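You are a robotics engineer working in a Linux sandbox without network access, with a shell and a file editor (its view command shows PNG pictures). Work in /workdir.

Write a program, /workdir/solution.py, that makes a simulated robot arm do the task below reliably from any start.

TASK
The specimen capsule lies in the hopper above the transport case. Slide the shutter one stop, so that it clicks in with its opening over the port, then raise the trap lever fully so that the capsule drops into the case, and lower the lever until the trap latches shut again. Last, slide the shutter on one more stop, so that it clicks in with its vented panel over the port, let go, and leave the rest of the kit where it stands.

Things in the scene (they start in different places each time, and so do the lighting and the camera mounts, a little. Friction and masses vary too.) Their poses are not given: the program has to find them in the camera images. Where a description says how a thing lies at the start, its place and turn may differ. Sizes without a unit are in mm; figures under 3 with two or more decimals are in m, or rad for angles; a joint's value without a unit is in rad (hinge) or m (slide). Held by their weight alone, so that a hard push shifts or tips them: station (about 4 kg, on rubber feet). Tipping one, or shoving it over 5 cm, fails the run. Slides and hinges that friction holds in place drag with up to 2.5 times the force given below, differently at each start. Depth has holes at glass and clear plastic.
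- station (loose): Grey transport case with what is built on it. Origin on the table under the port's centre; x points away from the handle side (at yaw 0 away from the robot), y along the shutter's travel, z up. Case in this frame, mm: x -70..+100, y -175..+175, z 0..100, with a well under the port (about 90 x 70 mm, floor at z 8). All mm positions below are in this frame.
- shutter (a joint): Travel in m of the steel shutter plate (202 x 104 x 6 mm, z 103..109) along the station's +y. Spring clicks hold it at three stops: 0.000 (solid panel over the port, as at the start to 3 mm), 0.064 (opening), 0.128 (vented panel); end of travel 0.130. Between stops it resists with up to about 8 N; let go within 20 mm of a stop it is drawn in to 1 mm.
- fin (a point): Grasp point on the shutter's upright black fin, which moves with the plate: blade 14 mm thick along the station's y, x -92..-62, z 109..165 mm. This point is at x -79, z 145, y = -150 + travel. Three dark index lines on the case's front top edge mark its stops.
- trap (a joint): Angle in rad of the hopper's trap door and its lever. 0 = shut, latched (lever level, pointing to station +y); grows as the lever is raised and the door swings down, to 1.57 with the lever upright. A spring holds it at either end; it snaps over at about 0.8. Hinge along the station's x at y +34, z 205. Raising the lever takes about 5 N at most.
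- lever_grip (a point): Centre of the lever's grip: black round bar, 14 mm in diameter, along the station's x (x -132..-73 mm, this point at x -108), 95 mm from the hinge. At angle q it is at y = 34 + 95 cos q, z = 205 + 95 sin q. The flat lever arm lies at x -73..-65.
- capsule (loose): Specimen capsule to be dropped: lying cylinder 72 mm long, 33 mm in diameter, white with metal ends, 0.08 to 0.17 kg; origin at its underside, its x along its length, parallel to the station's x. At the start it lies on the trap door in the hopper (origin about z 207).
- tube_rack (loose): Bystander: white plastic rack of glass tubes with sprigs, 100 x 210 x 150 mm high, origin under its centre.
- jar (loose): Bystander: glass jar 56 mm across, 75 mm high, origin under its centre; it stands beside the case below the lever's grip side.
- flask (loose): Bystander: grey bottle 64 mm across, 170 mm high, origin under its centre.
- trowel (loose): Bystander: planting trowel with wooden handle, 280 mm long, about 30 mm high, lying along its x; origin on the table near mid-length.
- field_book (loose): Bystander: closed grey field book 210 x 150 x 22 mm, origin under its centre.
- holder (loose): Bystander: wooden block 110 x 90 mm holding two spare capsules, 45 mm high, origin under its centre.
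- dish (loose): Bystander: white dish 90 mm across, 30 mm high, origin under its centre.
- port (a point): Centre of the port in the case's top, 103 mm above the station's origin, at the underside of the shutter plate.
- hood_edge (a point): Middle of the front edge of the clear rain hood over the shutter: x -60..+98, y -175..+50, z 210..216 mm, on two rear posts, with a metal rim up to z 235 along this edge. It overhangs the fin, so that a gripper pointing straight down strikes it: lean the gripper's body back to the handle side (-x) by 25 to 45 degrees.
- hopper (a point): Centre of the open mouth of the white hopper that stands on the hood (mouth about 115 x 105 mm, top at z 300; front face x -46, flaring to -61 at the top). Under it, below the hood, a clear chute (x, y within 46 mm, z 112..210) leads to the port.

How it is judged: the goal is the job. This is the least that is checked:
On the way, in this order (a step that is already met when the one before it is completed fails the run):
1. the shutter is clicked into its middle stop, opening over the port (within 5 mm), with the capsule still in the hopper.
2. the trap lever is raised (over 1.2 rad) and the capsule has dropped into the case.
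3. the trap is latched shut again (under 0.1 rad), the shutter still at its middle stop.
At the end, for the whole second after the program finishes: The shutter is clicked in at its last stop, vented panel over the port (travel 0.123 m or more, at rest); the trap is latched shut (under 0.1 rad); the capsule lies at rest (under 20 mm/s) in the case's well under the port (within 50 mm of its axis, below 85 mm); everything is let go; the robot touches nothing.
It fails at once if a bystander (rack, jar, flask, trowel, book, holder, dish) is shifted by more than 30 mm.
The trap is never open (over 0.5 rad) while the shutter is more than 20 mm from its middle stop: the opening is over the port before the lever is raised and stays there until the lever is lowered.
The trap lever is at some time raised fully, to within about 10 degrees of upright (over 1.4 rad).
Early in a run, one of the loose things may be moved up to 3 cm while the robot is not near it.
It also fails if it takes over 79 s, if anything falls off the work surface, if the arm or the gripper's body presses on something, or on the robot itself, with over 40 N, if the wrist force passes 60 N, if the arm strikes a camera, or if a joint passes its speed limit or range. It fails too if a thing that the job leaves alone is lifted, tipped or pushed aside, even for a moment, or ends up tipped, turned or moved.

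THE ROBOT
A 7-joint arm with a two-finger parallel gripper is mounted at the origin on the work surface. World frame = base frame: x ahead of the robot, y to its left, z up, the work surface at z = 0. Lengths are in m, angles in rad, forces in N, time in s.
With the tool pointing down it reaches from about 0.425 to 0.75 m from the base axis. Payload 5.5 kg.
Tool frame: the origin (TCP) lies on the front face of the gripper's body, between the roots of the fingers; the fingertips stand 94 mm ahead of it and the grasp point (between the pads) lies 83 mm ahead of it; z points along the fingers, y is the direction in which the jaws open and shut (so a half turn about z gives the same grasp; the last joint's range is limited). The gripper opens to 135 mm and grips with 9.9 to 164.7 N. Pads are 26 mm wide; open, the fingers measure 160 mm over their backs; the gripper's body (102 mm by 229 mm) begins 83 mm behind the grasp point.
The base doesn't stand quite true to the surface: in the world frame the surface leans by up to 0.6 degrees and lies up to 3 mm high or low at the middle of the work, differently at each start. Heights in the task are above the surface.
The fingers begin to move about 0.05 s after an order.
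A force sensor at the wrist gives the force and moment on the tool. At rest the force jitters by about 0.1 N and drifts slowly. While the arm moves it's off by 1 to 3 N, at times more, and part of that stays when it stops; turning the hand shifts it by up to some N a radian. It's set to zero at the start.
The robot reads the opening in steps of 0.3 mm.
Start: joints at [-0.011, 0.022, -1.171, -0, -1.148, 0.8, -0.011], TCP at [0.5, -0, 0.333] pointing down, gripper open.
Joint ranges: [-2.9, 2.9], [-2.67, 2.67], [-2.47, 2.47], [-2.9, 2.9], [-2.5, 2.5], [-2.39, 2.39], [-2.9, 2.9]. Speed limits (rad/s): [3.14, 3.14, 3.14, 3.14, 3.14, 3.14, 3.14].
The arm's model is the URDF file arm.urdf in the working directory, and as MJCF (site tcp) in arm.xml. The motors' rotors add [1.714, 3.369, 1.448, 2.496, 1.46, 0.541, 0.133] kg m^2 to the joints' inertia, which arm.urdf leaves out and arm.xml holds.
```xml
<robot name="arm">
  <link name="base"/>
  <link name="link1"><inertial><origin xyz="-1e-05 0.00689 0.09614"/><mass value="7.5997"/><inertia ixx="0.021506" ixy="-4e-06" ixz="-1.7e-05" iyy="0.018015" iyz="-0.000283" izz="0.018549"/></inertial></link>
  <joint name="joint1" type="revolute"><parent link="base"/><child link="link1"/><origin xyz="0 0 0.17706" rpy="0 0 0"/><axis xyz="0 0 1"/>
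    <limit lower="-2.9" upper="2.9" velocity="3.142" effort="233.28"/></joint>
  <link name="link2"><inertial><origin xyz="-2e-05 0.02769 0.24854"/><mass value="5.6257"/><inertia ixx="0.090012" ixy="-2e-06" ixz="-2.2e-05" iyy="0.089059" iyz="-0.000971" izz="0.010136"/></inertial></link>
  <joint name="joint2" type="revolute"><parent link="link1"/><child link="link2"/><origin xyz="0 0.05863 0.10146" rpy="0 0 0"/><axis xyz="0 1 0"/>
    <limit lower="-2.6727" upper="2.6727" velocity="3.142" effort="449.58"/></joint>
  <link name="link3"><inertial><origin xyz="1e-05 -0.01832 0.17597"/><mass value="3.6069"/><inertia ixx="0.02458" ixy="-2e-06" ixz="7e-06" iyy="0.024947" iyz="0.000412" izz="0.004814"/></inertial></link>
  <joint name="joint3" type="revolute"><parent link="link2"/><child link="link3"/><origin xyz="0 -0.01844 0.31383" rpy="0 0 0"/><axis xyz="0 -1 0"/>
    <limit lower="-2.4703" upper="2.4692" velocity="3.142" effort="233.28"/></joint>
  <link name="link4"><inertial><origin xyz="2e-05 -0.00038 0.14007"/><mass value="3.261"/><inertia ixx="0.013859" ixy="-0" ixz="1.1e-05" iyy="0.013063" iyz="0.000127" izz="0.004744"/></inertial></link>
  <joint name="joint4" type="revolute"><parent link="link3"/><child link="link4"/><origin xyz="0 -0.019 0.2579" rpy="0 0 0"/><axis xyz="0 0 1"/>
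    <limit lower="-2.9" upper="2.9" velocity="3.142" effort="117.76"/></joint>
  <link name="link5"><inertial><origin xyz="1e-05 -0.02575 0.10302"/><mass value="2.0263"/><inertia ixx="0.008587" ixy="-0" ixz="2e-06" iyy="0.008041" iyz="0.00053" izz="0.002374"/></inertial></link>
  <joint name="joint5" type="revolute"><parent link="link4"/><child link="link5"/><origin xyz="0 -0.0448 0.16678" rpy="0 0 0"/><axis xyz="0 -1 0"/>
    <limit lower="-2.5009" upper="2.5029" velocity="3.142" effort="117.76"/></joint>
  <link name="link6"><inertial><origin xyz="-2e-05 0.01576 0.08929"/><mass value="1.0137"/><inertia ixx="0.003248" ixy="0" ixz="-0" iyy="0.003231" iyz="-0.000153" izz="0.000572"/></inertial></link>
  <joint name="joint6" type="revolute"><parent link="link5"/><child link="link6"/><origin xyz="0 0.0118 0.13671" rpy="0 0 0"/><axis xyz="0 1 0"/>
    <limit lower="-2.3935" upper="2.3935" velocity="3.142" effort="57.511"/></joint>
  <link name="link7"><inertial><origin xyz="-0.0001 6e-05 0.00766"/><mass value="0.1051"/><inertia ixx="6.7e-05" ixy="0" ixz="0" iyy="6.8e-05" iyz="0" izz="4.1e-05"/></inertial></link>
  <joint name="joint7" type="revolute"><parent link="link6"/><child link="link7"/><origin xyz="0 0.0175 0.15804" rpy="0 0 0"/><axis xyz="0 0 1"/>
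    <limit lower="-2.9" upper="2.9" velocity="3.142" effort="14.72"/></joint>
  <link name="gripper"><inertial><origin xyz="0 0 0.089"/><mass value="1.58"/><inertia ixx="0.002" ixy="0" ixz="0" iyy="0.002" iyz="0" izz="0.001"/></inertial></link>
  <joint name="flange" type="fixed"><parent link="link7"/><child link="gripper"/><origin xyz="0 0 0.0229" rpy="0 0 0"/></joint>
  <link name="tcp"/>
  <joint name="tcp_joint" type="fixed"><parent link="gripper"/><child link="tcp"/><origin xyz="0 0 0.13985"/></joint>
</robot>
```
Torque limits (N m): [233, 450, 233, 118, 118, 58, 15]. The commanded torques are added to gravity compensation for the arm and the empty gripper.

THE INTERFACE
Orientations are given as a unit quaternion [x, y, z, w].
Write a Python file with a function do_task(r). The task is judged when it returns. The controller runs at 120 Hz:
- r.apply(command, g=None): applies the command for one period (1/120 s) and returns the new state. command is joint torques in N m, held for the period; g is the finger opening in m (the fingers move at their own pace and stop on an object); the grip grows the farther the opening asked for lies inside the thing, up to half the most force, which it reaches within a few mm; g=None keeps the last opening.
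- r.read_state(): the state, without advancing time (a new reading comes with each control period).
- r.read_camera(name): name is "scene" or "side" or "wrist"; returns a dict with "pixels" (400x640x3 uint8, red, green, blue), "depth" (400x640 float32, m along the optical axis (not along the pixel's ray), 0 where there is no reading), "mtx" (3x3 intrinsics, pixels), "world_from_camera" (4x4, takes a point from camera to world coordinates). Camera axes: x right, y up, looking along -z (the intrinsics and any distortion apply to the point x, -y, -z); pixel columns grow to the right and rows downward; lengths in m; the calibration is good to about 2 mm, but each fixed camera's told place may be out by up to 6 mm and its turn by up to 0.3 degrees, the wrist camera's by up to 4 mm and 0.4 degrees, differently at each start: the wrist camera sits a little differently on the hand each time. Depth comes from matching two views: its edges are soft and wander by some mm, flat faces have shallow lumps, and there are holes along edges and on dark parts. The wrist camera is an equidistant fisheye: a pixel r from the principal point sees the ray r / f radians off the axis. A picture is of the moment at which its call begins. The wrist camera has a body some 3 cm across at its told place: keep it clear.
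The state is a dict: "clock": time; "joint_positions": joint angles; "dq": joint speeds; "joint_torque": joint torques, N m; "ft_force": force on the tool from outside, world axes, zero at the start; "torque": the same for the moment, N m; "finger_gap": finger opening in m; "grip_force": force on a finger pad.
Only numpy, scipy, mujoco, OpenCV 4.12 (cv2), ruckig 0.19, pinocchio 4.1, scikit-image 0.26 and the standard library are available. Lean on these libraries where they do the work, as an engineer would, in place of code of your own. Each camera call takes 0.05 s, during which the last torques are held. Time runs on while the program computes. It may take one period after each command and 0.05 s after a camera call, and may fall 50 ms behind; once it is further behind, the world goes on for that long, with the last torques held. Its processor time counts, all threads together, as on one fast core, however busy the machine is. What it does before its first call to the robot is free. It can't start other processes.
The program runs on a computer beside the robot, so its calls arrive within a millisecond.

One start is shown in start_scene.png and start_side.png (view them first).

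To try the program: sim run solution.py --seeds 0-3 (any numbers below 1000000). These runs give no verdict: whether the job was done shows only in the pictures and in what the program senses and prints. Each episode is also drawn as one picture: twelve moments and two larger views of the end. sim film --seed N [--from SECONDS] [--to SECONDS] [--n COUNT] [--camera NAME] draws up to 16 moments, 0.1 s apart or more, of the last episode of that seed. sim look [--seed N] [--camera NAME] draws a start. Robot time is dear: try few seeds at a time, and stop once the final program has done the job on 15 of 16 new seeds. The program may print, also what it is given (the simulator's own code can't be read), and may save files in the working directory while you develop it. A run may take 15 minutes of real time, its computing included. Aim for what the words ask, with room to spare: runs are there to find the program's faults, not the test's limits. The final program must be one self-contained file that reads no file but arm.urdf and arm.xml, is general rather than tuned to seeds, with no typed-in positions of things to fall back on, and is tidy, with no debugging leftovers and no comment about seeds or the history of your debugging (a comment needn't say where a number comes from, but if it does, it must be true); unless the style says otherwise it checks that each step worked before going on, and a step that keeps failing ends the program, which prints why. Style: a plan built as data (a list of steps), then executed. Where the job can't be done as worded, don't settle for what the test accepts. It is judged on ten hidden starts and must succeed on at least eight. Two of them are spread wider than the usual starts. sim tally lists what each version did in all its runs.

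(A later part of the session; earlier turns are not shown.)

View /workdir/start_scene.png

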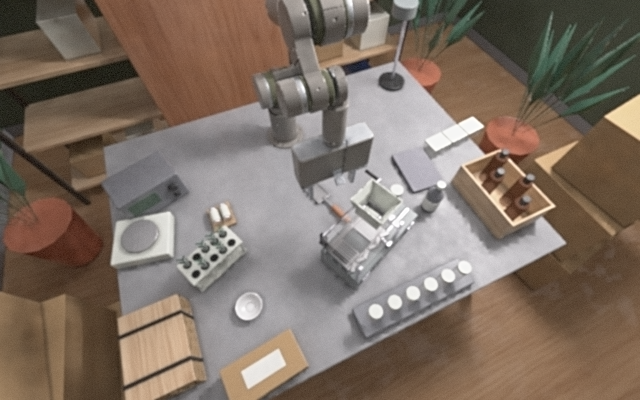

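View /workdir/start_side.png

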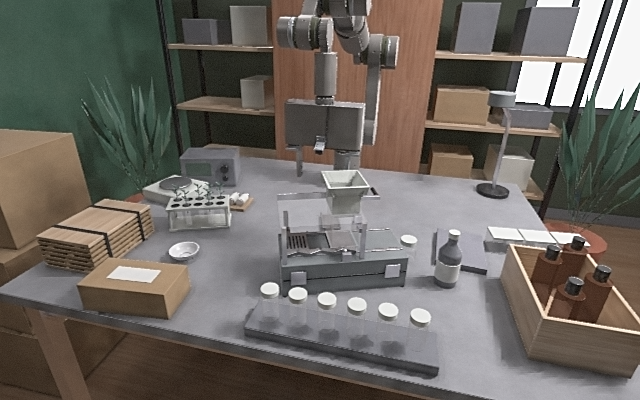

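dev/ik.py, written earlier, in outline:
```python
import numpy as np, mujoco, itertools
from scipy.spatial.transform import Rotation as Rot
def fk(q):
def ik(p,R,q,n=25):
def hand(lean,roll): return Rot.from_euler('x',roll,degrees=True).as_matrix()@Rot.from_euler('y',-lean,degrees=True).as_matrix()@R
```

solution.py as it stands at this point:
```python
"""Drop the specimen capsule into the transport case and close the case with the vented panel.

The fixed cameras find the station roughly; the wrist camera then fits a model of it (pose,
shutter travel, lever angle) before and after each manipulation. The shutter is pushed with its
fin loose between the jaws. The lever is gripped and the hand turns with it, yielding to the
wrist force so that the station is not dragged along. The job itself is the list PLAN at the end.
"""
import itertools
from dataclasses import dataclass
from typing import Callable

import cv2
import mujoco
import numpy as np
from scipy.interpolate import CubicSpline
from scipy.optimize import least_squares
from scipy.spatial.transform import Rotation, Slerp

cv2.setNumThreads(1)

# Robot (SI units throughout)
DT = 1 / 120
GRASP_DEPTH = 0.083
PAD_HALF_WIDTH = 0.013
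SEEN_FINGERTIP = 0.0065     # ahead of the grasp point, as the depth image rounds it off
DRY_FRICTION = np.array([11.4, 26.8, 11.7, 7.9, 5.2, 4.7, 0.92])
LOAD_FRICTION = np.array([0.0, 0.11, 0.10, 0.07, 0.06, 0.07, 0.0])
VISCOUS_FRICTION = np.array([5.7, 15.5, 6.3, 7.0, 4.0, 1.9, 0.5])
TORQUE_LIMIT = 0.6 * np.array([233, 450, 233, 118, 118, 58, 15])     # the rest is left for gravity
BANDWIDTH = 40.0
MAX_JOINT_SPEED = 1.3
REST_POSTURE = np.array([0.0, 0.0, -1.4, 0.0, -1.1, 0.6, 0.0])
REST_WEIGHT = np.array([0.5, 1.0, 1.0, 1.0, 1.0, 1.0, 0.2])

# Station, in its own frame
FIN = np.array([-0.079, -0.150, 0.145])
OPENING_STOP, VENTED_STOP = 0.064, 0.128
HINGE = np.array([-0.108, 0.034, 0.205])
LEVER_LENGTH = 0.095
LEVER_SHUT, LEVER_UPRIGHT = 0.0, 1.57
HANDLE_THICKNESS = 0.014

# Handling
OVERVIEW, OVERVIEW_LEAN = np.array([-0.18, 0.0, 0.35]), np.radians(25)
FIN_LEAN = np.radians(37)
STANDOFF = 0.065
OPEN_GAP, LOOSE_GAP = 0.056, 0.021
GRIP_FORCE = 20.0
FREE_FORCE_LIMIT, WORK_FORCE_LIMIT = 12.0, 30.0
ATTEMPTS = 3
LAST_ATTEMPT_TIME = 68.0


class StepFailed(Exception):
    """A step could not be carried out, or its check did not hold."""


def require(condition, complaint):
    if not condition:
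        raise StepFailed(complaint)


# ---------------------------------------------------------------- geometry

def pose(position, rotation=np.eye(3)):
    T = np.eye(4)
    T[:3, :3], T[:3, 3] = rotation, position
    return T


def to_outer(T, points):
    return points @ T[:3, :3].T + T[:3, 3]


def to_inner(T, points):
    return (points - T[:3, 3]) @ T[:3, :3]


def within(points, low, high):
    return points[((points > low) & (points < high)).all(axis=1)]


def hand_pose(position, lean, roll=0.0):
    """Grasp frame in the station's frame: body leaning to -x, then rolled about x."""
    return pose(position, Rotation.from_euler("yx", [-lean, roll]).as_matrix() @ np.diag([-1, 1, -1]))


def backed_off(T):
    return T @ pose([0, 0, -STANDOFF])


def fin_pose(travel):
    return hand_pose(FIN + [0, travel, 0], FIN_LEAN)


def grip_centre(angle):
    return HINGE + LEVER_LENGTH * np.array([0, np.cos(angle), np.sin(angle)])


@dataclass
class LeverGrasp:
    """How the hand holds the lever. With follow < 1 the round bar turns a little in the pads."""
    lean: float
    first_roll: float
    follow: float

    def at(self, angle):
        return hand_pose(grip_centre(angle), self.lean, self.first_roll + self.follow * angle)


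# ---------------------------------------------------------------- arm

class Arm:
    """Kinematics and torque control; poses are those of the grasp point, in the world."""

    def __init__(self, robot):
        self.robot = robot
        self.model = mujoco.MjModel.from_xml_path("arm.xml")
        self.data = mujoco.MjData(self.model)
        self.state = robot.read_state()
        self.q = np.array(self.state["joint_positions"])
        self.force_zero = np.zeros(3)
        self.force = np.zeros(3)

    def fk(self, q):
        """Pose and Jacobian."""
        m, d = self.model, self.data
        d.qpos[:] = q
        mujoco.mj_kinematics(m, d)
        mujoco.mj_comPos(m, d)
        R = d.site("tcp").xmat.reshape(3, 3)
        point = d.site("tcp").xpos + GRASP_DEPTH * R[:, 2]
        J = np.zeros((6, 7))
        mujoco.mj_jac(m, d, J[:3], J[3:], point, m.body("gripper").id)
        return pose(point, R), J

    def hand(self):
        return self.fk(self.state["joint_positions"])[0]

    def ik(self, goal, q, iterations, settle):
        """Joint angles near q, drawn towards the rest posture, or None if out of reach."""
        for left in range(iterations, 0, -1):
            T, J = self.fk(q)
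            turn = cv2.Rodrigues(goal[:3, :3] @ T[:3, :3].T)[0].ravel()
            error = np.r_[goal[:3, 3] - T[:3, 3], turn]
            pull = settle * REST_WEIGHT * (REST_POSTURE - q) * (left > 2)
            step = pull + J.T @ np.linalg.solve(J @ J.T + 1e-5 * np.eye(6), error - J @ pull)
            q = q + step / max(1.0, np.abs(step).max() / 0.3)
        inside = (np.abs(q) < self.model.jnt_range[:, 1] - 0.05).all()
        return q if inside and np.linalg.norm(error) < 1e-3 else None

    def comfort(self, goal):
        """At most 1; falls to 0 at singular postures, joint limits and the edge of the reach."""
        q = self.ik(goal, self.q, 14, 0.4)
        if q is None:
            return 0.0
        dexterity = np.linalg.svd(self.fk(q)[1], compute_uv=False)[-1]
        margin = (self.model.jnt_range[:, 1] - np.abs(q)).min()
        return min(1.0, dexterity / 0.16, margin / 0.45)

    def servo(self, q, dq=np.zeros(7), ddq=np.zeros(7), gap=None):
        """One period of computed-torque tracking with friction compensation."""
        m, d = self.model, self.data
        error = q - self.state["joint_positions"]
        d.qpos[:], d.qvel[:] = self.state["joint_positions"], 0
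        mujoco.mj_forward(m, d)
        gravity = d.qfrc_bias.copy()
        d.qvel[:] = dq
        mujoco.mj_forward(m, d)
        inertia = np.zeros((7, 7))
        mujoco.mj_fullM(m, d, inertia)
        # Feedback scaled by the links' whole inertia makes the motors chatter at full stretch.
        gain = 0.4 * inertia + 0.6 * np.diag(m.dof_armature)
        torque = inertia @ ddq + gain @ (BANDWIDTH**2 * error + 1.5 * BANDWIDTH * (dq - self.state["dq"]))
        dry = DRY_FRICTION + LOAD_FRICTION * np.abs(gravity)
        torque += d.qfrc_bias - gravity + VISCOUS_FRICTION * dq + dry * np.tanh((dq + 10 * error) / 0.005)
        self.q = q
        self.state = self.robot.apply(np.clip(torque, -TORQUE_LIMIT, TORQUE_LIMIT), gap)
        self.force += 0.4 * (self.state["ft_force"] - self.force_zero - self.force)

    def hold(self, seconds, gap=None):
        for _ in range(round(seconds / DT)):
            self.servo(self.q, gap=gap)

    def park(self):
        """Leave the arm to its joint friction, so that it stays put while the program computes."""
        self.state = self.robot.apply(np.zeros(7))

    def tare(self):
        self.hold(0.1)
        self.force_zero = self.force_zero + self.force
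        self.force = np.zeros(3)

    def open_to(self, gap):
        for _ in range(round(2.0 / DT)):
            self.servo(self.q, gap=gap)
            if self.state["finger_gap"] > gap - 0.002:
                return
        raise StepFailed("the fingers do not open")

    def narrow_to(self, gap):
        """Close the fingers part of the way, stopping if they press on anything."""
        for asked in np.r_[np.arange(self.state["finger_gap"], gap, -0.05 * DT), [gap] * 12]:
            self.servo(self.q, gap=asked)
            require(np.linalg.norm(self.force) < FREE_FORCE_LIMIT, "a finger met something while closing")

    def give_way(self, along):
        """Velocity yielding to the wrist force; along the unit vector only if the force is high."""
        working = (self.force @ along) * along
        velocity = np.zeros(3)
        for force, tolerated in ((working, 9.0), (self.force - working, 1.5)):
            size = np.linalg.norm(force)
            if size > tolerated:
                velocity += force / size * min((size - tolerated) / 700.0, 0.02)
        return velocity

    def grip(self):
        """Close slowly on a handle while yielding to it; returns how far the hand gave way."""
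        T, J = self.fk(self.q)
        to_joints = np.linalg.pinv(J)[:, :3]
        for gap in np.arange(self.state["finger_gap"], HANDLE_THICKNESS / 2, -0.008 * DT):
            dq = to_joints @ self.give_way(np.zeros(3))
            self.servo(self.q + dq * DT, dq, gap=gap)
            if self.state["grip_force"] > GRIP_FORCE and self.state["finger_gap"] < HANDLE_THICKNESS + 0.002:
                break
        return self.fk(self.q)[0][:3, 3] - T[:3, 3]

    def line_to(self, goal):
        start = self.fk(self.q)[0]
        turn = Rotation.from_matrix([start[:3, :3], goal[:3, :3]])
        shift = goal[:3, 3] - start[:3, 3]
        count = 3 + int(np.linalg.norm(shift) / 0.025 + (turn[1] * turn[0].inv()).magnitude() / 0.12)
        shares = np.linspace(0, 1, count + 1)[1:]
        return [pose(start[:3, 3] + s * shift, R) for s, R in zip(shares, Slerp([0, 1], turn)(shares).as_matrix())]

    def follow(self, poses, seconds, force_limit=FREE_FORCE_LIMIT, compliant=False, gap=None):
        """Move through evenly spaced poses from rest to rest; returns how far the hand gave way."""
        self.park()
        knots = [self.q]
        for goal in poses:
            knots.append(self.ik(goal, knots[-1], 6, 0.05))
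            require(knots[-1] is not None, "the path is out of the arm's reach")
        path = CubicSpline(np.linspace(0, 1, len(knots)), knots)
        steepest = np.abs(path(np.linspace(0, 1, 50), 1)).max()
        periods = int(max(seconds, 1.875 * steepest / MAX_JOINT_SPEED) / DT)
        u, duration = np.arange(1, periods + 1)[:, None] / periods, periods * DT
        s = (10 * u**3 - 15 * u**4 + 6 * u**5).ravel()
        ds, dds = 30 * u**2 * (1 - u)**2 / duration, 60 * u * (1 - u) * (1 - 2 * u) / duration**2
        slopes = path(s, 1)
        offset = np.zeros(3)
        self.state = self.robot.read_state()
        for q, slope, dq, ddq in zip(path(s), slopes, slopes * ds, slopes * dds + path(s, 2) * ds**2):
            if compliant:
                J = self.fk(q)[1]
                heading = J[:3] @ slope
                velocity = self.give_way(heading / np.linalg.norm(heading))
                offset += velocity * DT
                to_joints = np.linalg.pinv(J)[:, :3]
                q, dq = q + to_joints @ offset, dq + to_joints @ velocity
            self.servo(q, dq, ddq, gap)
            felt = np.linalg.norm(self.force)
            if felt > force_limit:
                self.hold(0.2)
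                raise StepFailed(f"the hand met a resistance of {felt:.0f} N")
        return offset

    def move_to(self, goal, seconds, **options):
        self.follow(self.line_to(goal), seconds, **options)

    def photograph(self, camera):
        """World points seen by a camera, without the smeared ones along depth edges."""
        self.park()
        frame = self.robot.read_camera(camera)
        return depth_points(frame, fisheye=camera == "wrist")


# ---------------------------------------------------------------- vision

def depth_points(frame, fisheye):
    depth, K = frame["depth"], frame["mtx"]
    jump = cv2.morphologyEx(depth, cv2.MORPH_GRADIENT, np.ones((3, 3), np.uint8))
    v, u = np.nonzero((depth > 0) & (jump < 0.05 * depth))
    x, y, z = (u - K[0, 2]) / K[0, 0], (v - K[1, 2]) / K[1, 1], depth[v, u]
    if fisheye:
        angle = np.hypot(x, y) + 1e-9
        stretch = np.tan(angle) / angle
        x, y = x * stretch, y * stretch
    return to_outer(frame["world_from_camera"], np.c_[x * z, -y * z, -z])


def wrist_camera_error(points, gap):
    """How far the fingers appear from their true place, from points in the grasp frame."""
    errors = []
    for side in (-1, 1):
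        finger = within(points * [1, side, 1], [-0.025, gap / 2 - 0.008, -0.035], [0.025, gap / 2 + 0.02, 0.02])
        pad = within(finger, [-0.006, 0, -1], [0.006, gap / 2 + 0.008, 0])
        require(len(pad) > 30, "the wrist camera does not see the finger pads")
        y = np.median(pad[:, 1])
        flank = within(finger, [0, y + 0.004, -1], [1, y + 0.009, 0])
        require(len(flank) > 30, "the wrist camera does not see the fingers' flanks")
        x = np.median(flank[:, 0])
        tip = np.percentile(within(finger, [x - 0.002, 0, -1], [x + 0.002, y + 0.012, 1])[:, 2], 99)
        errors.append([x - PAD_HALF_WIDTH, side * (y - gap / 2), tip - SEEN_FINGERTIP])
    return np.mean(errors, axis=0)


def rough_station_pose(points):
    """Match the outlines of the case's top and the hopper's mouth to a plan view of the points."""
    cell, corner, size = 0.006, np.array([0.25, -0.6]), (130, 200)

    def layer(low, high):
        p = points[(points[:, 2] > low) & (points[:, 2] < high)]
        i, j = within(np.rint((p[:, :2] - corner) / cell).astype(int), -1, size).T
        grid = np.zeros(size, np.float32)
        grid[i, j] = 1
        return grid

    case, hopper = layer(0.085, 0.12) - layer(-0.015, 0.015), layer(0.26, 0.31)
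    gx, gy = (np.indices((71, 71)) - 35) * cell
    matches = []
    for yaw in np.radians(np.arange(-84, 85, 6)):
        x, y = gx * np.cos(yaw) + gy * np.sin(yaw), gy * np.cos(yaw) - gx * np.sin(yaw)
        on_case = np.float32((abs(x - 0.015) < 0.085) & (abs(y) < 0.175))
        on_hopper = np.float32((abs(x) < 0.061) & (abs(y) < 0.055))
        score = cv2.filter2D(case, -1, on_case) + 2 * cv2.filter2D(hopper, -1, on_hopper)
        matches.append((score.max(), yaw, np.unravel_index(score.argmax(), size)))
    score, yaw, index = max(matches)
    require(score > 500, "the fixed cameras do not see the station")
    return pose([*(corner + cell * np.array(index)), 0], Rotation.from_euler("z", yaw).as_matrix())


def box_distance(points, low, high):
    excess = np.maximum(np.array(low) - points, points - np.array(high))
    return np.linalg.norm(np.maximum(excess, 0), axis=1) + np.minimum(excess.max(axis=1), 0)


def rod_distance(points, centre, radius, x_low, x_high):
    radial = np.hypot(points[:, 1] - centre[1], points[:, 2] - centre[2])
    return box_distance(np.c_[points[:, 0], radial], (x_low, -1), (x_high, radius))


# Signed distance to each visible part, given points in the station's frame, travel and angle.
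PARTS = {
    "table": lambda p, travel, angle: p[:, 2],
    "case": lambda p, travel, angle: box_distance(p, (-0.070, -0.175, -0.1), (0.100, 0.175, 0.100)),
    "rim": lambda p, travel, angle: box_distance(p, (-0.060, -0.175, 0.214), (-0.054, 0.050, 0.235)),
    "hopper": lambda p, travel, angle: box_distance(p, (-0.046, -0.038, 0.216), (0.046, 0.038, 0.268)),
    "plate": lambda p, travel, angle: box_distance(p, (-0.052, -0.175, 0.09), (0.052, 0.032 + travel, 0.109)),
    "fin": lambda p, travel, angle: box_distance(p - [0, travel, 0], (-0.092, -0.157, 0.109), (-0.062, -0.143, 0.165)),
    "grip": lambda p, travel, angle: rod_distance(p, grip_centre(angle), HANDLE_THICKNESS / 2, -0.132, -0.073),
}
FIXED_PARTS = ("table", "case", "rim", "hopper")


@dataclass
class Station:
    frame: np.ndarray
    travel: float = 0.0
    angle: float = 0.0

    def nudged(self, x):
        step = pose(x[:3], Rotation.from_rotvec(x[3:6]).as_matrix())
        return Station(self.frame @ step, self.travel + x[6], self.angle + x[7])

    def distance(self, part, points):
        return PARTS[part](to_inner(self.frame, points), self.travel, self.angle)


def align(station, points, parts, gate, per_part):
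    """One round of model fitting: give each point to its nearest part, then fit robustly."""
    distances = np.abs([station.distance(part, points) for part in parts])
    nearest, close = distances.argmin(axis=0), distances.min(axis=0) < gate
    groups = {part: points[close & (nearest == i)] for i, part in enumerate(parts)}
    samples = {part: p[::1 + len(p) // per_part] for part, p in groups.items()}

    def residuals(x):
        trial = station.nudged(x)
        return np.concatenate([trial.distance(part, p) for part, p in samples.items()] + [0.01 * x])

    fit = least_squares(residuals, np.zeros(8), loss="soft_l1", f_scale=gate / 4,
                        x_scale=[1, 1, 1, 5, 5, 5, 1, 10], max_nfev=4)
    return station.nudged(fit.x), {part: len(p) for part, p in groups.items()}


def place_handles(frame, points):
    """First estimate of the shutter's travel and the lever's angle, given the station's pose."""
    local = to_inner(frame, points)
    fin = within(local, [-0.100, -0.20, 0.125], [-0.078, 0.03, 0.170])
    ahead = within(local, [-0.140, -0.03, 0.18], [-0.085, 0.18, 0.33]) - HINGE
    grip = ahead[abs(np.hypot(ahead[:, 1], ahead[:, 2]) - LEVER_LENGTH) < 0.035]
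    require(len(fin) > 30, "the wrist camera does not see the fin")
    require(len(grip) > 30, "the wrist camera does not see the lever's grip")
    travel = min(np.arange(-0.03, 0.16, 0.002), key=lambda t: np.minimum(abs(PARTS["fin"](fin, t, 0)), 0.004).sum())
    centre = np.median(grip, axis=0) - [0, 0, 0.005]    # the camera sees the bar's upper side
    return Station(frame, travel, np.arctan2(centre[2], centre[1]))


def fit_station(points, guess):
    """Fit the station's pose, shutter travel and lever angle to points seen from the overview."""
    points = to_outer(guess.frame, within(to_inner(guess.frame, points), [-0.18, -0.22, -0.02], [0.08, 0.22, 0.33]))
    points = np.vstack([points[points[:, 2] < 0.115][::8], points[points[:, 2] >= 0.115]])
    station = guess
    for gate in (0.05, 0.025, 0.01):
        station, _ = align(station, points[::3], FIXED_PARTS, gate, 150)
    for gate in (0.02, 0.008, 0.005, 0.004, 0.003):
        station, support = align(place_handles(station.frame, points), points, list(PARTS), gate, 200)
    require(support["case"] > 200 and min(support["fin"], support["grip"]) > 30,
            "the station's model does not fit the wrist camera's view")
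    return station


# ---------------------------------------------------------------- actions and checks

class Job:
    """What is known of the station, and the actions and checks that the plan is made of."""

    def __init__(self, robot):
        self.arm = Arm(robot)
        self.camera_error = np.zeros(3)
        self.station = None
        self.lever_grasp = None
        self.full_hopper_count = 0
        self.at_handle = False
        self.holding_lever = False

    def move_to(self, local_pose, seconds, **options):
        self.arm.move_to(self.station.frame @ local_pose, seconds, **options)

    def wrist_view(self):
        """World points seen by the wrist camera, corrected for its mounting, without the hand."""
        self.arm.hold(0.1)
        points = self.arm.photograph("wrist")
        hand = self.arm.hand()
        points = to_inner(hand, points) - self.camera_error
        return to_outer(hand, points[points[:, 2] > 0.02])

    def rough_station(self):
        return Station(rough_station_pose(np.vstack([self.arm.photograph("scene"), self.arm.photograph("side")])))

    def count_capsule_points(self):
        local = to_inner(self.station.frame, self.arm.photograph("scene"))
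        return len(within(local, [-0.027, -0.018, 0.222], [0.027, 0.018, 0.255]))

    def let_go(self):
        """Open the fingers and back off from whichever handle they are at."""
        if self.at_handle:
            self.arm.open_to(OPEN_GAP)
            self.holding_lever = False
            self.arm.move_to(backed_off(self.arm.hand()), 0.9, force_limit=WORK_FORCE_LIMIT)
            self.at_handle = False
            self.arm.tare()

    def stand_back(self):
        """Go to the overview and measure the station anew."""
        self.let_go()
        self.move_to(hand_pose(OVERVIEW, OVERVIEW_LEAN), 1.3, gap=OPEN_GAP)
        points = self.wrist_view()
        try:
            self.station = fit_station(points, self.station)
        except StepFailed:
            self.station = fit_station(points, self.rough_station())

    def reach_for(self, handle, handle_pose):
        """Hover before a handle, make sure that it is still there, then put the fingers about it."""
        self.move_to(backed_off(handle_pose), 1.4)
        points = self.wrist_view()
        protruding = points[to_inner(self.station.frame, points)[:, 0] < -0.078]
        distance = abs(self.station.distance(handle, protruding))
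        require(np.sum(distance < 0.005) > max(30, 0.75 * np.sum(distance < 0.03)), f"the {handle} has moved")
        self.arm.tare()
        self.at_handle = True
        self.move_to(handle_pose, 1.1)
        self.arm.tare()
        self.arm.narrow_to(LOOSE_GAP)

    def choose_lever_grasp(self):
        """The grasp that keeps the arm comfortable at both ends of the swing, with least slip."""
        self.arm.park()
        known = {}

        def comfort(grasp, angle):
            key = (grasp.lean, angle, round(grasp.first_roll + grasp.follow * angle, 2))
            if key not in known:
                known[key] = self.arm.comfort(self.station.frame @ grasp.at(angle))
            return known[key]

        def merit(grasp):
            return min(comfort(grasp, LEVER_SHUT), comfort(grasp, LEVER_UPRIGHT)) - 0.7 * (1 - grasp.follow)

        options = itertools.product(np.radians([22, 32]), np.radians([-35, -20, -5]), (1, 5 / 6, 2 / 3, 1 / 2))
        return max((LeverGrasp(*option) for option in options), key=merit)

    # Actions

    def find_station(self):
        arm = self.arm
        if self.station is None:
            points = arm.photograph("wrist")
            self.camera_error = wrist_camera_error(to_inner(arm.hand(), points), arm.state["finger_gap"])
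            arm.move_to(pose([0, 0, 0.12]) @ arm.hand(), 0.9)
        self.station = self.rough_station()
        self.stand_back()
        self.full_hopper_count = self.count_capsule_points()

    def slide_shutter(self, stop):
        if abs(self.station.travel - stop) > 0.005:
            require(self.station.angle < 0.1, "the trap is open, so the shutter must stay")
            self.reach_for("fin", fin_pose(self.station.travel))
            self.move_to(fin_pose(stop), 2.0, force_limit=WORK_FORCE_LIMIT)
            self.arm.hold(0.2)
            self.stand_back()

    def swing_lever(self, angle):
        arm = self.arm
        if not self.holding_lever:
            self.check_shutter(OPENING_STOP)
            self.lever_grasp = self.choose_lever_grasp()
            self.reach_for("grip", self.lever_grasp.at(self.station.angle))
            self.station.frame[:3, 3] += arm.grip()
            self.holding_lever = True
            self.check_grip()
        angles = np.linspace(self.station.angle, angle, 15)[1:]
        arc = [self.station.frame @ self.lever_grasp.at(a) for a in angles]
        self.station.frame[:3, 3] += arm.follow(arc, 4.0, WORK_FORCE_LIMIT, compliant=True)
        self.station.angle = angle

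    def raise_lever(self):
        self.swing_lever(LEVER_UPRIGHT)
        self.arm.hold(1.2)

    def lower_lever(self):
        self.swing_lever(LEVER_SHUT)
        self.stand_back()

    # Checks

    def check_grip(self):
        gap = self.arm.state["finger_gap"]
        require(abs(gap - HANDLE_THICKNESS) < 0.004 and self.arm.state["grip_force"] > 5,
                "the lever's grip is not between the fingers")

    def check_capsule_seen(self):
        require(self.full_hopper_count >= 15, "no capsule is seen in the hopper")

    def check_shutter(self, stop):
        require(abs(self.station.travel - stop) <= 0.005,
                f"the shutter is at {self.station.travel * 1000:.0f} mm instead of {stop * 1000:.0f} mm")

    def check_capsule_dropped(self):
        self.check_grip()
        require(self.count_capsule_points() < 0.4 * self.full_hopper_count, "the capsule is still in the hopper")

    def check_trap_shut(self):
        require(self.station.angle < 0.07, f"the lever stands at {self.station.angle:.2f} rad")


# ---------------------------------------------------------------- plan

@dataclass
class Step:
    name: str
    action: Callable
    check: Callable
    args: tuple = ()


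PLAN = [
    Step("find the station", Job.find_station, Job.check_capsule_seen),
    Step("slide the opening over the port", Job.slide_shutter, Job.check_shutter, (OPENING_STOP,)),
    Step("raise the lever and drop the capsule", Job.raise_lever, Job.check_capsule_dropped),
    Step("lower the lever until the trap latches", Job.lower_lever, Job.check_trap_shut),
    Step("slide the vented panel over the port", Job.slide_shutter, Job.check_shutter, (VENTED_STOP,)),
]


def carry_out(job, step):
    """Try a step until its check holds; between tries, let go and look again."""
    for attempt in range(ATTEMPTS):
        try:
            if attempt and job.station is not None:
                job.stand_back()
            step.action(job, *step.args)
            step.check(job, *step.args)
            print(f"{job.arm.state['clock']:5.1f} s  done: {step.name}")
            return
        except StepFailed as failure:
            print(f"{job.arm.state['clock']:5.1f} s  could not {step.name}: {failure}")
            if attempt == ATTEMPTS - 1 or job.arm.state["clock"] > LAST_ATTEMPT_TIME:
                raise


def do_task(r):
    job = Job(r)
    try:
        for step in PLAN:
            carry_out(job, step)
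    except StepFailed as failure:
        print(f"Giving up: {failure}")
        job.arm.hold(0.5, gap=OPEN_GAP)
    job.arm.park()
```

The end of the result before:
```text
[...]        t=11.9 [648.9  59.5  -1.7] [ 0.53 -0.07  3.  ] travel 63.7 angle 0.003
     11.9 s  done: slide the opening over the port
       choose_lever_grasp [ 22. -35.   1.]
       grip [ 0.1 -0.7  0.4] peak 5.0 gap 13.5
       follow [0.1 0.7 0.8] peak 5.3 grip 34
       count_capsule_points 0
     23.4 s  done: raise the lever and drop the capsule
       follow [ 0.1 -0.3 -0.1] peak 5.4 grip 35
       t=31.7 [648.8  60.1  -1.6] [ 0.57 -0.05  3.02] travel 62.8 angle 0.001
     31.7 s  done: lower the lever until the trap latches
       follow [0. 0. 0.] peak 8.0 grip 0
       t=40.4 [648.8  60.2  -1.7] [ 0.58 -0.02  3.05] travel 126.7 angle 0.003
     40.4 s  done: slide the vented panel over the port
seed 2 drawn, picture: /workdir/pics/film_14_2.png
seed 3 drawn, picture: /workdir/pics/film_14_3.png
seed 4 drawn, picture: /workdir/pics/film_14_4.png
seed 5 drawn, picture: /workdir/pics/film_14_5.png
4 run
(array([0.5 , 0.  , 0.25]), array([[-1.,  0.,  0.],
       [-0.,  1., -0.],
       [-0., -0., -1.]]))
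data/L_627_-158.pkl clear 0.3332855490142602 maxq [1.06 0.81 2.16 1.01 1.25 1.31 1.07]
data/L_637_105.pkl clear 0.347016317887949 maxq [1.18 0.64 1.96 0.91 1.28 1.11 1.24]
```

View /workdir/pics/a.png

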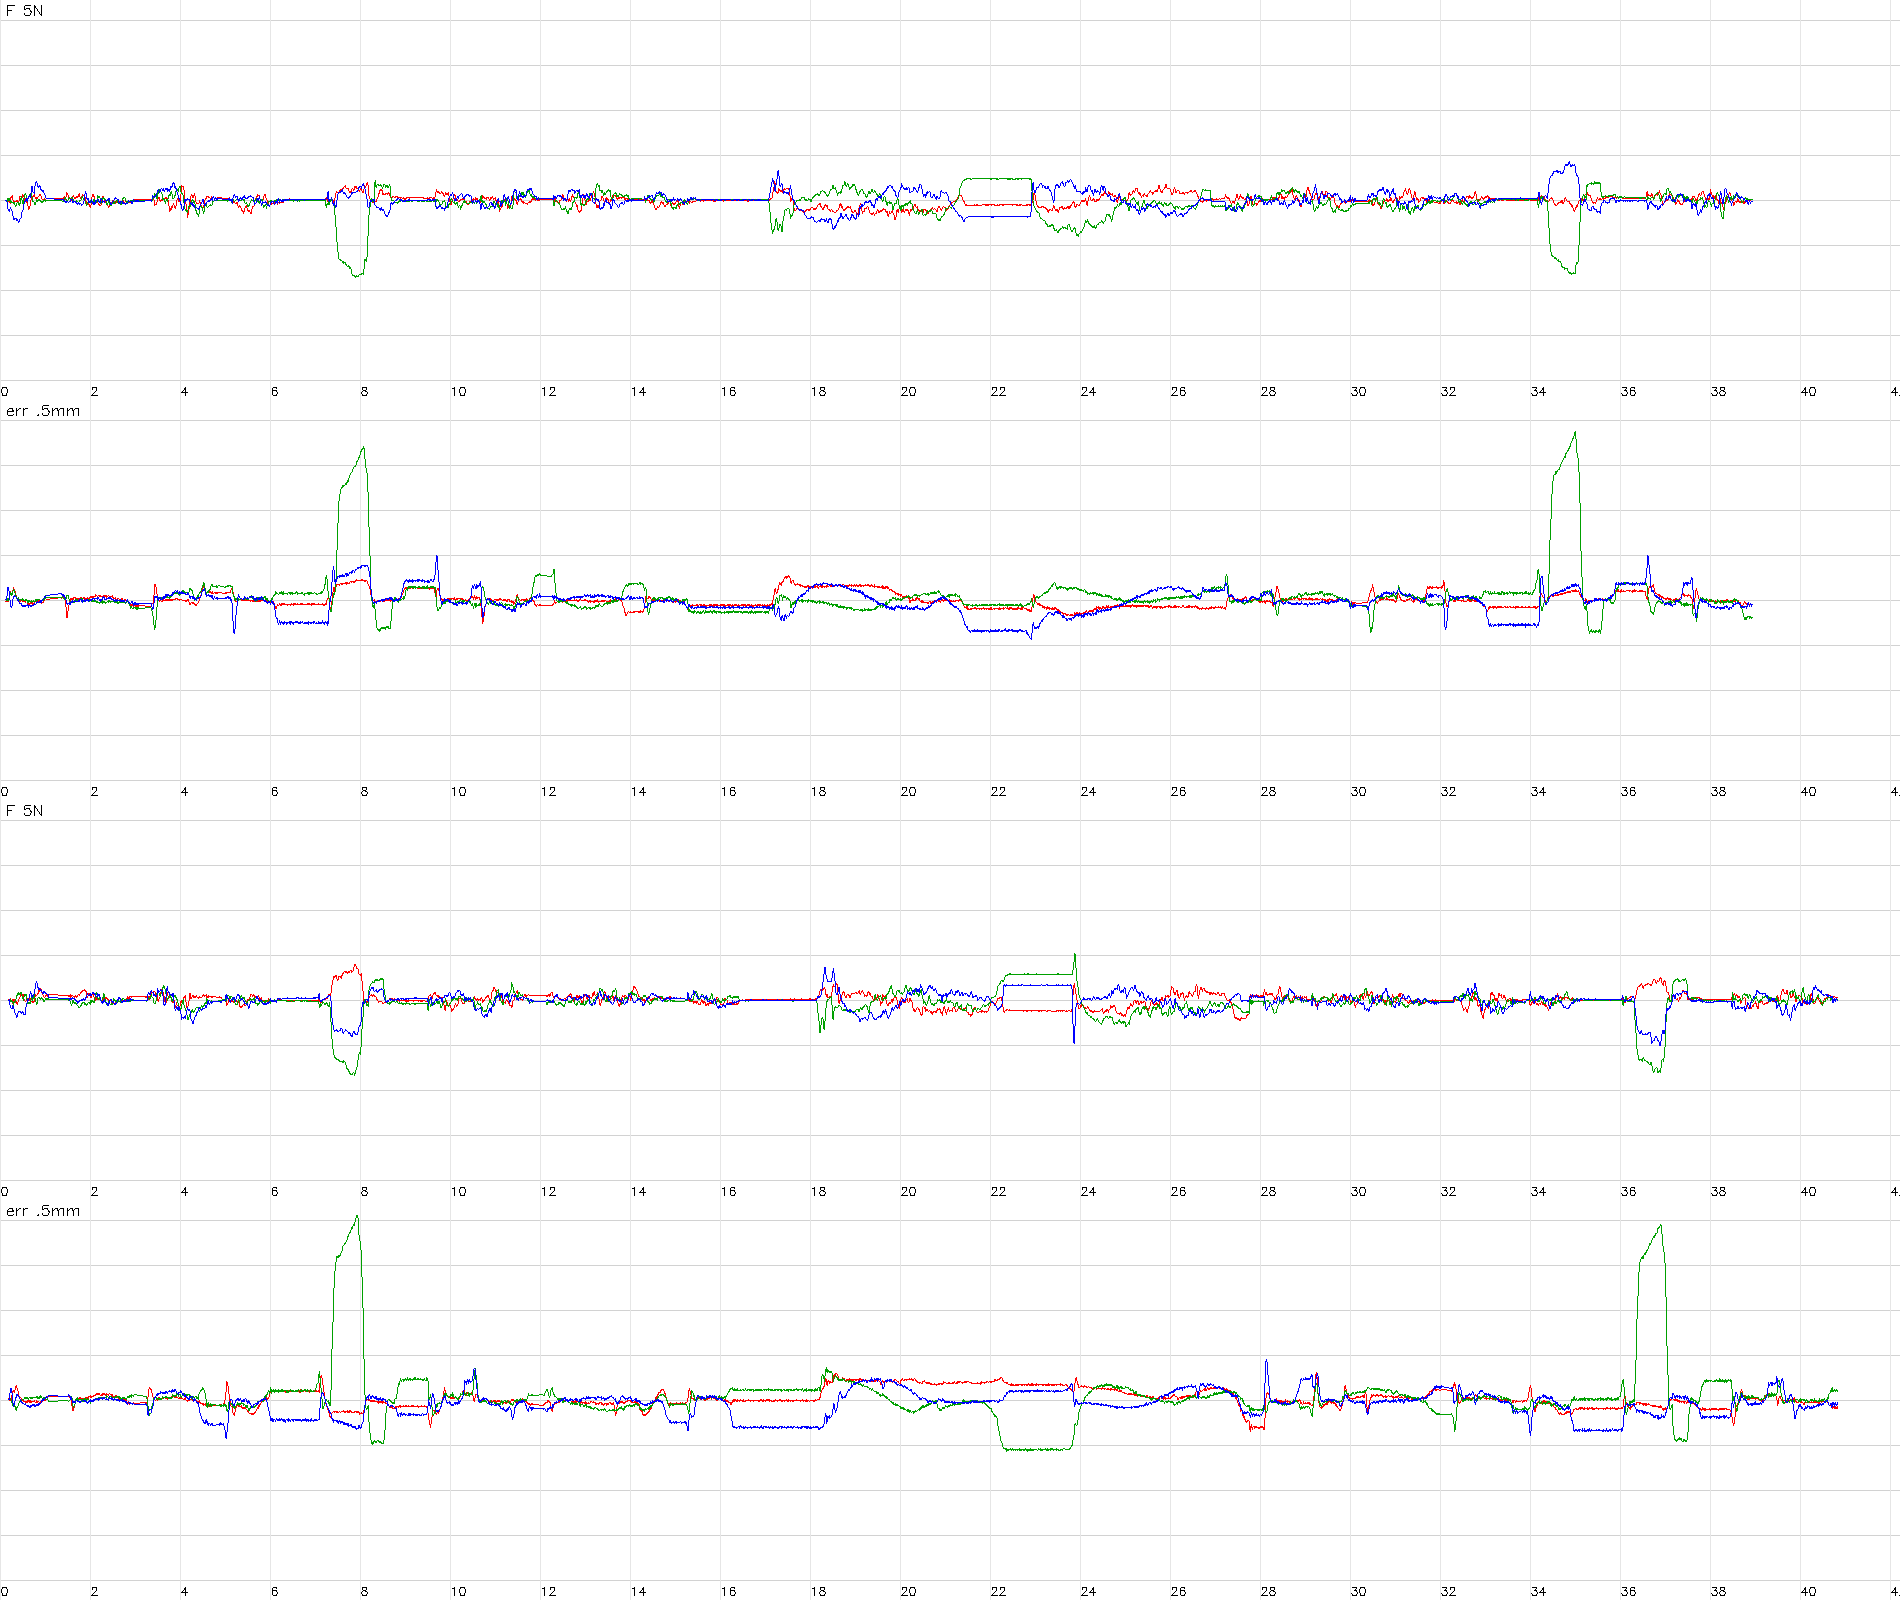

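```bash
cd /workdir; cat > dev/ed3.py <<'E'
exec(open('dev/ed.py').read().split('rep("SEEN')[0])
rep("12.0, 30.0","12.0, 25.0")
rep("heading / np.linalg.norm(heading))","heading / (np.linalg.norm(heading) + 1e-9))")
rep('''            self.station = fit_station(points, self.rough_station())
''','''            self.station = self.rough_station()
            self.station = fit_station(points, self.station)
''')
rep('''        self.camera_error = np.zeros(3)
''','''        self.start_pose = self.arm.hand()
        self.camera_error = np.zeros(3)
''')
between("    def find_station(","    def slide_shutter",'''    def calibrate(self):
        """Lift the hand above the kit and see how the wrist camera sits on it."""
        arm = self.arm
        arm.move_to(pose([0, 0, 0.12]) @ self.start_pose, 0.9)
        arm.hold(0.1)
        points = arm.photograph("wrist")
        self.camera_error = wrist_camera_error(to_inner(arm.hand(), points), arm.state["finger_gap"])

    def find_station(self):
        self.station = self.rough_station()
        self.stand_back()

''')
between("    def swing_lever(","    def raise_lever",'''    def swing_lever(self, angle):
        arm = self.arm
        if abs(self.station.angle - angle) < ANGLE_TOLERANCE:
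            return
        if not self.holding_lever:
            self.check_shutter(OPENING_STOP)
            self.lever_grasp = self.choose_lever_grasp()
            self.reach_for("grip", self.lever_grasp.at(self.station.angle))
            self.station.frame[:3, 3] += arm.grip()
            self.holding_lever = True
            self.check_grip()
        angles = np.linspace(self.station.angle, angle, 15)[1:]
        arc = [self.station.frame @ self.lever_grasp.at(a) for a in angles]
        given_way = arm.follow(arc, 4.0, WORK_FORCE_LIMIT, compliant=True)
        self.check_grip()
        require(np.linalg.norm(given_way) < 0.008, "the lever did not follow the hand")
        self.station.frame[:3, 3] += given_way
        self.station.angle = angle

''')
rep('''    def raise_lever(self):
''','''    def raise_lever(self):
        self.full_hopper_count = max(self.full_hopper_count, self.count_capsule_points())
''')
rep("abs(self.station.travel - stop) > 0.005","abs(self.station.travel - stop) > TRAVEL_TOLERANCE")
rep('''require(self.station.angle < 0.1, "the trap is open, so the shutter must stay")''','self.check_trap_shut()')
rep("ATTEMPTS = 3\n","TRAVEL_TOLERANCE, ANGLE_TOLERANCE = 0.004, 0.06\nATTEMPTS = 3\n")
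rep("<= 0.005,\n","<= TRAVEL_TOLERANCE,\n")
rep("self.station.angle < 0.07,","self.station.angle < ANGLE_TOLERANCE,")
between("    def check_capsule_seen","    def check_shutter",'''    def check_calibration(self):
        require(np.linalg.norm(self.camera_error) < 0.012, "the wrist camera sees the fingers far out of place")

''')
between("    def check_capsule_dropped","    def check_trap_shut",'''    def check_capsule_dropped(self):
        if self.full_hopper_count < 15:
            print("The scene camera had no clear view of the capsule, so the drop is not confirmed.")
        require(self.count_capsule_points() < max(15, 0.4 * self.full_hopper_count),
                "the capsule is still in the hopper")

''')
rep('''    Step("find the station", Job.find_station, Job.check_capsule_seen),
''','''    Step("calibrate the wrist camera", Job.calibrate, Job.check_calibration),
    Step("find the station", Job.find_station, Job.check_trap_shut),
''')
rep('''        """World points seen by a camera, without the smeared ones along depth edges."""
        self.park()
        frame = self.robot.read_camera(camera)
        return depth_points(frame, fisheye=camera == "wrist")''','''        self.park()
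        return depth_points(self.robot.read_camera(camera), fisheye=camera == "wrist")''')
rep('''def depth_points(frame, fisheye):
''','''def depth_points(frame, fisheye):
    """World points seen by a camera, without the smeared ones along depth edges."""
''')
open('solution.py','w').write(s)
E
python dev/ed3.py
cat > dev/kin.py <<'E'
import sys;sys.path[:0]=['.','dev']
from solution import *
import solution
from ik import clear,Q0
from multiprocessing import Pool
class R:
    def read_state(s): return dict(joint_positions=Q0)
def run(c):
    x,y,yaw=c;S=pose([x,y,0],Rotation.from_euler('z',yaw,degrees=True).as_matrix())
    j=Job(R());a=j.arm;Q=[]
    def servo(q,dq=0,ddq=0,gap=None): a.q=q;Q.append(q)
    a.servo=servo;a.park=lambda:None;a.hand=lambda:a.fk(a.q)[0];j.station=Station(S);ph='';g=None
    try:
        a.move_to(pose([0,0,.12])@a.hand(),.9);O=hand_pose(OVERVIEW,OVERVIEW_LEAN);ph='over';j.move_to(O,1.3)
        def fin(p,q):
            for T,t in((backed_off(fin_pose(p)),1.4),(fin_pose(p),1.1),(fin_pose(q),2),(backed_off(fin_pose(q)),.9),(O,1.3)): j.move_to(T,t)
        ph='fin1';fin(0,.064);ph='lever';g=j.choose_lever_grasp();j.move_to(backed_off(g.at(0)),1.4);j.move_to(g.at(0),1.1)
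        for p,q in((0,1.57),(1.57,0)): a.follow([S@g.at(t) for t in np.linspace(p,q,15)[1:]],4)
        j.move_to(backed_off(g.at(0)),.9);j.move_to(O,1.3);ph='fin2';fin(.064,.128);ph='ok'
    except StepFailed as e: ph='FAIL '+ph
    Q=np.array(Q)
    return '%s %s %s t=%.1f clear %.3f sv %.3f acc %.0f q3 %.2f'%(c,ph,g and np.round([np.degrees(g.lean),np.degrees(g.first_roll),g.follow],2),len(Q)/120,min(clear(q) for q in Q[::15]),min(np.linalg.svd(a.fk(q)[1])[1][-1] for q in Q[::15]),abs(np.diff(Q,2,axis=0)).max()*120**2,Q[:,2].min())
if __name__=='__main__':
    for l in Pool(4).map(run,list(itertools.product((.58,.67,.76),(-.2,0,.2),(-55,-30,0,30,55)))): print(l)
E
OMP_NUM_THREADS=1 OPENBLAS_NUM_THREADS=1 python dev/kin.py
```

```text
(array([0.5 , 0.  , 0.25]), array([[-1.,  0.,  0.],
       [-0.,  1., -0.],
       [-0., -0., -1.]]))
(0.58, -0.2, -55) ok [ 22.   -35.     0.83] t=31.8 clear 0.306 sv 0.096 acc 2 q3 -2.18
(0.58, -0.2, -30) ok [ 22. -35.   1.] t=30.6 clear 0.324 sv 0.091 acc 3 q3 -2.16
(0.58, -0.2, 0) ok [ 22. -35.   1.] t=33.7 clear 0.334 sv 0.127 acc 2 q3 -2.04
(0.58, -0.2, 30) ok [32. -5.  1.] t=29.1 clear 0.294 sv 0.125 acc 2 q3 -1.89
(0.58, -0.2, 55) ok [ 32.  -35.    0.5] t=31.8 clear 0.263 sv 0.112 acc 2 q3 -2.06
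(0.58, 0, -55) ok [ 32.   -20.     0.67] t=29.4 clear 0.287 sv 0.111 acc 2 q3 -2.03
(0.58, 0, -30) ok [ 22. -35.   1.] t=33.0 clear 0.267 sv 0.099 acc 2 q3 -2.26
(0.58, 0, 0) ok [ 22. -35.   1.] t=34.9 clear 0.302 sv 0.079 acc 3 q3 -2.19
(0.58, 0, 30) ok [22. -5.  1.] t=29.4 clear 0.312 sv 0.127 acc 3 q3 -1.98
(0.58, 0, 55) ok [ 32. -20.   1.] t=29.7 clear 0.211 sv 0.114 acc 2 q3 -2.09
(0.58, 0.2, -55) ok [22.   -5.    0.67] t=29.9 clear 0.375 sv 0.070 acc 2 q3 -2.11
(0.58, 0.2, -30) ok [ 32.   -20.     0.67] t=29.2 clear 0.309 sv 0.118 acc 3 q3 -2.06
(0.58, 0.2, 0) ok [ 22. -35.   1.] t=30.1 clear 0.309 sv 0.085 acc 2 q3 -2.19
(0.58, 0.2, 30) ok [ 22. -35.   1.] t=32.4 clear 0.339 sv 0.126 acc 2 q3 -2.10
(0.58, 0.2, 55) ok [22. -5.  1.] t=28.8 clear 0.339 sv 0.145 acc 2 q3 -1.83
(0.67, -0.2, -55) ok [22.   -5.    0.67] t=28.7 clear 0.363 sv 0.140 acc 2 q3 -2.07
(0.67, -0.2, -30) ok [ 22. -35.   1.] t=28.9 clear 0.392 sv 0.124 acc 2 q3 -2.01
(0.67, -0.2, 0) ok [ 22. -35.   1.] t=30.1 clear 0.404 sv 0.161 acc 3 q3 -1.88
(0.67, -0.2, 30) ok [ 32.   -20.     0.67] t=29.3 clear 0.334 sv 0.129 acc 2 q3 -1.99
(0.67, -0.2, 55) ok [ 32.  -35.    0.5] t=33.0 clear 0.333 sv 0.051 acc 2 q3 -1.99
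(0.67, 0, -55) ok [32.  -5.   0.5] t=29.1 clear 0.373 sv 0.122 acc 3 q3 -1.87
(0.67, 0, -30) ok [ 22.   -20.     0.83] t=28.6 clear 0.357 sv 0.136 acc 3 q3 -2.11
(0.67, 0, 0) ok [ 22. -35.   1.] t=30.7 clear 0.387 sv 0.120 acc 2 q3 -2.03
(0.67, 0, 30) ok [ 22. -35.   1.] t=31.6 clear 0.347 sv 0.138 acc 2 q3 -2.02
(0.67, 0, 55) ok [ 32.  -20.    0.5] t=29.7 clear 0.306 sv 0.146 acc 2 q3 -1.97
(0.67, 0.2, -55) FAIL lever [ 22. -35.   1.] t=10.8 clear 0.411 sv 0.106 acc 2 q3 -1.51
(0.67, 0.2, -30) ok [22.  -5.   0.5] t=28.9 clear 0.391 sv 0.118 acc 3 q3 -1.93
(0.67, 0.2, 0) ok [ 22. -20.   1.] t=28.3 clear 0.384 sv 0.123 acc 3 q3 -2.03
(0.67, 0.2, 30) ok [ 22. -35.   1.] t=30.1 clear 0.402 sv 0.161 acc 2 q3 -1.91
(0.67, 0.2, 55) ok [32. -5.  1.] t=28.7 clear 0.368 sv 0.126 acc 2 q3 -1.83
(0.76, -0.2, -55) ok [22.   -5.    0.83] t=29.5 clear 0.325 sv 0.089 acc 3 q3 -2.18
(0.76, -0.2, -30) ok [22. -5.  1.] t=28.3 clear 0.406 sv 0.158 acc 2 q3 -1.83
(0.76, -0.2, 0) ok [ 32. -35.   1.] t=29.1 clear 0.411 sv 0.161 acc 2 q3 -1.78
(0.76, -0.2, 30) ok [ 22.  -35.    0.5] t=30.7 clear 0.408 sv 0.134 acc 2 q3 -1.93
(0.76, -0.2, 55) FAIL fin1 None t=6.7 clear 0.411 sv 0.049 acc 2 q3 -1.17
(0.76, 0, -55) ok [32.   -5.    0.67] t=29.3 clear 0.402 sv 0.060 acc 3 q3 -2.01
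(0.76, 0, -30) ok [ 32.   -20.     0.83] t=29.2 clear 0.365 sv 0.129 acc 3 q3 -2.06
(0.76, 0, 0) ok [ 22. -35.   1.] t=29.3 clear 0.411 sv 0.156 acc 2 q3 -1.83
(0.76, 0, 30) ok [ 32. -35.   1.] t=31.4 clear 0.390 sv 0.135 acc 3 q3 -2.07
(0.76, 0, 55) ok [ 32.  -35.    0.5] t=31.4 clear 0.354 sv 0.104 acc 2 q3 -2.10
(0.76, 0.2, -55) FAIL lever [ 22. -35.   1.] t=17.4 clear 0.411 sv 0.048 acc 2 q3 -1.33
(0.76, 0.2, -30) ok [22.   -5.    0.83] t=31.7 clear 0.313 sv 0.064 acc 3 q3 -2.21
(0.76, 0.2, 0) ok [22. -5.  1.] t=28.3 clear 0.408 sv 0.158 acc 2 q3 -1.83
(0.76, 0.2, 30) ok [ 32. -35.   1.] t=29.1 clear 0.411 sv 0.161 acc 2 q3 -1.80
(0.76, 0.2, 55) ok [ 22.  -35.    0.5] t=30.3 clear 0.411 sv 0.142 acc 3 q3 -1.91
```

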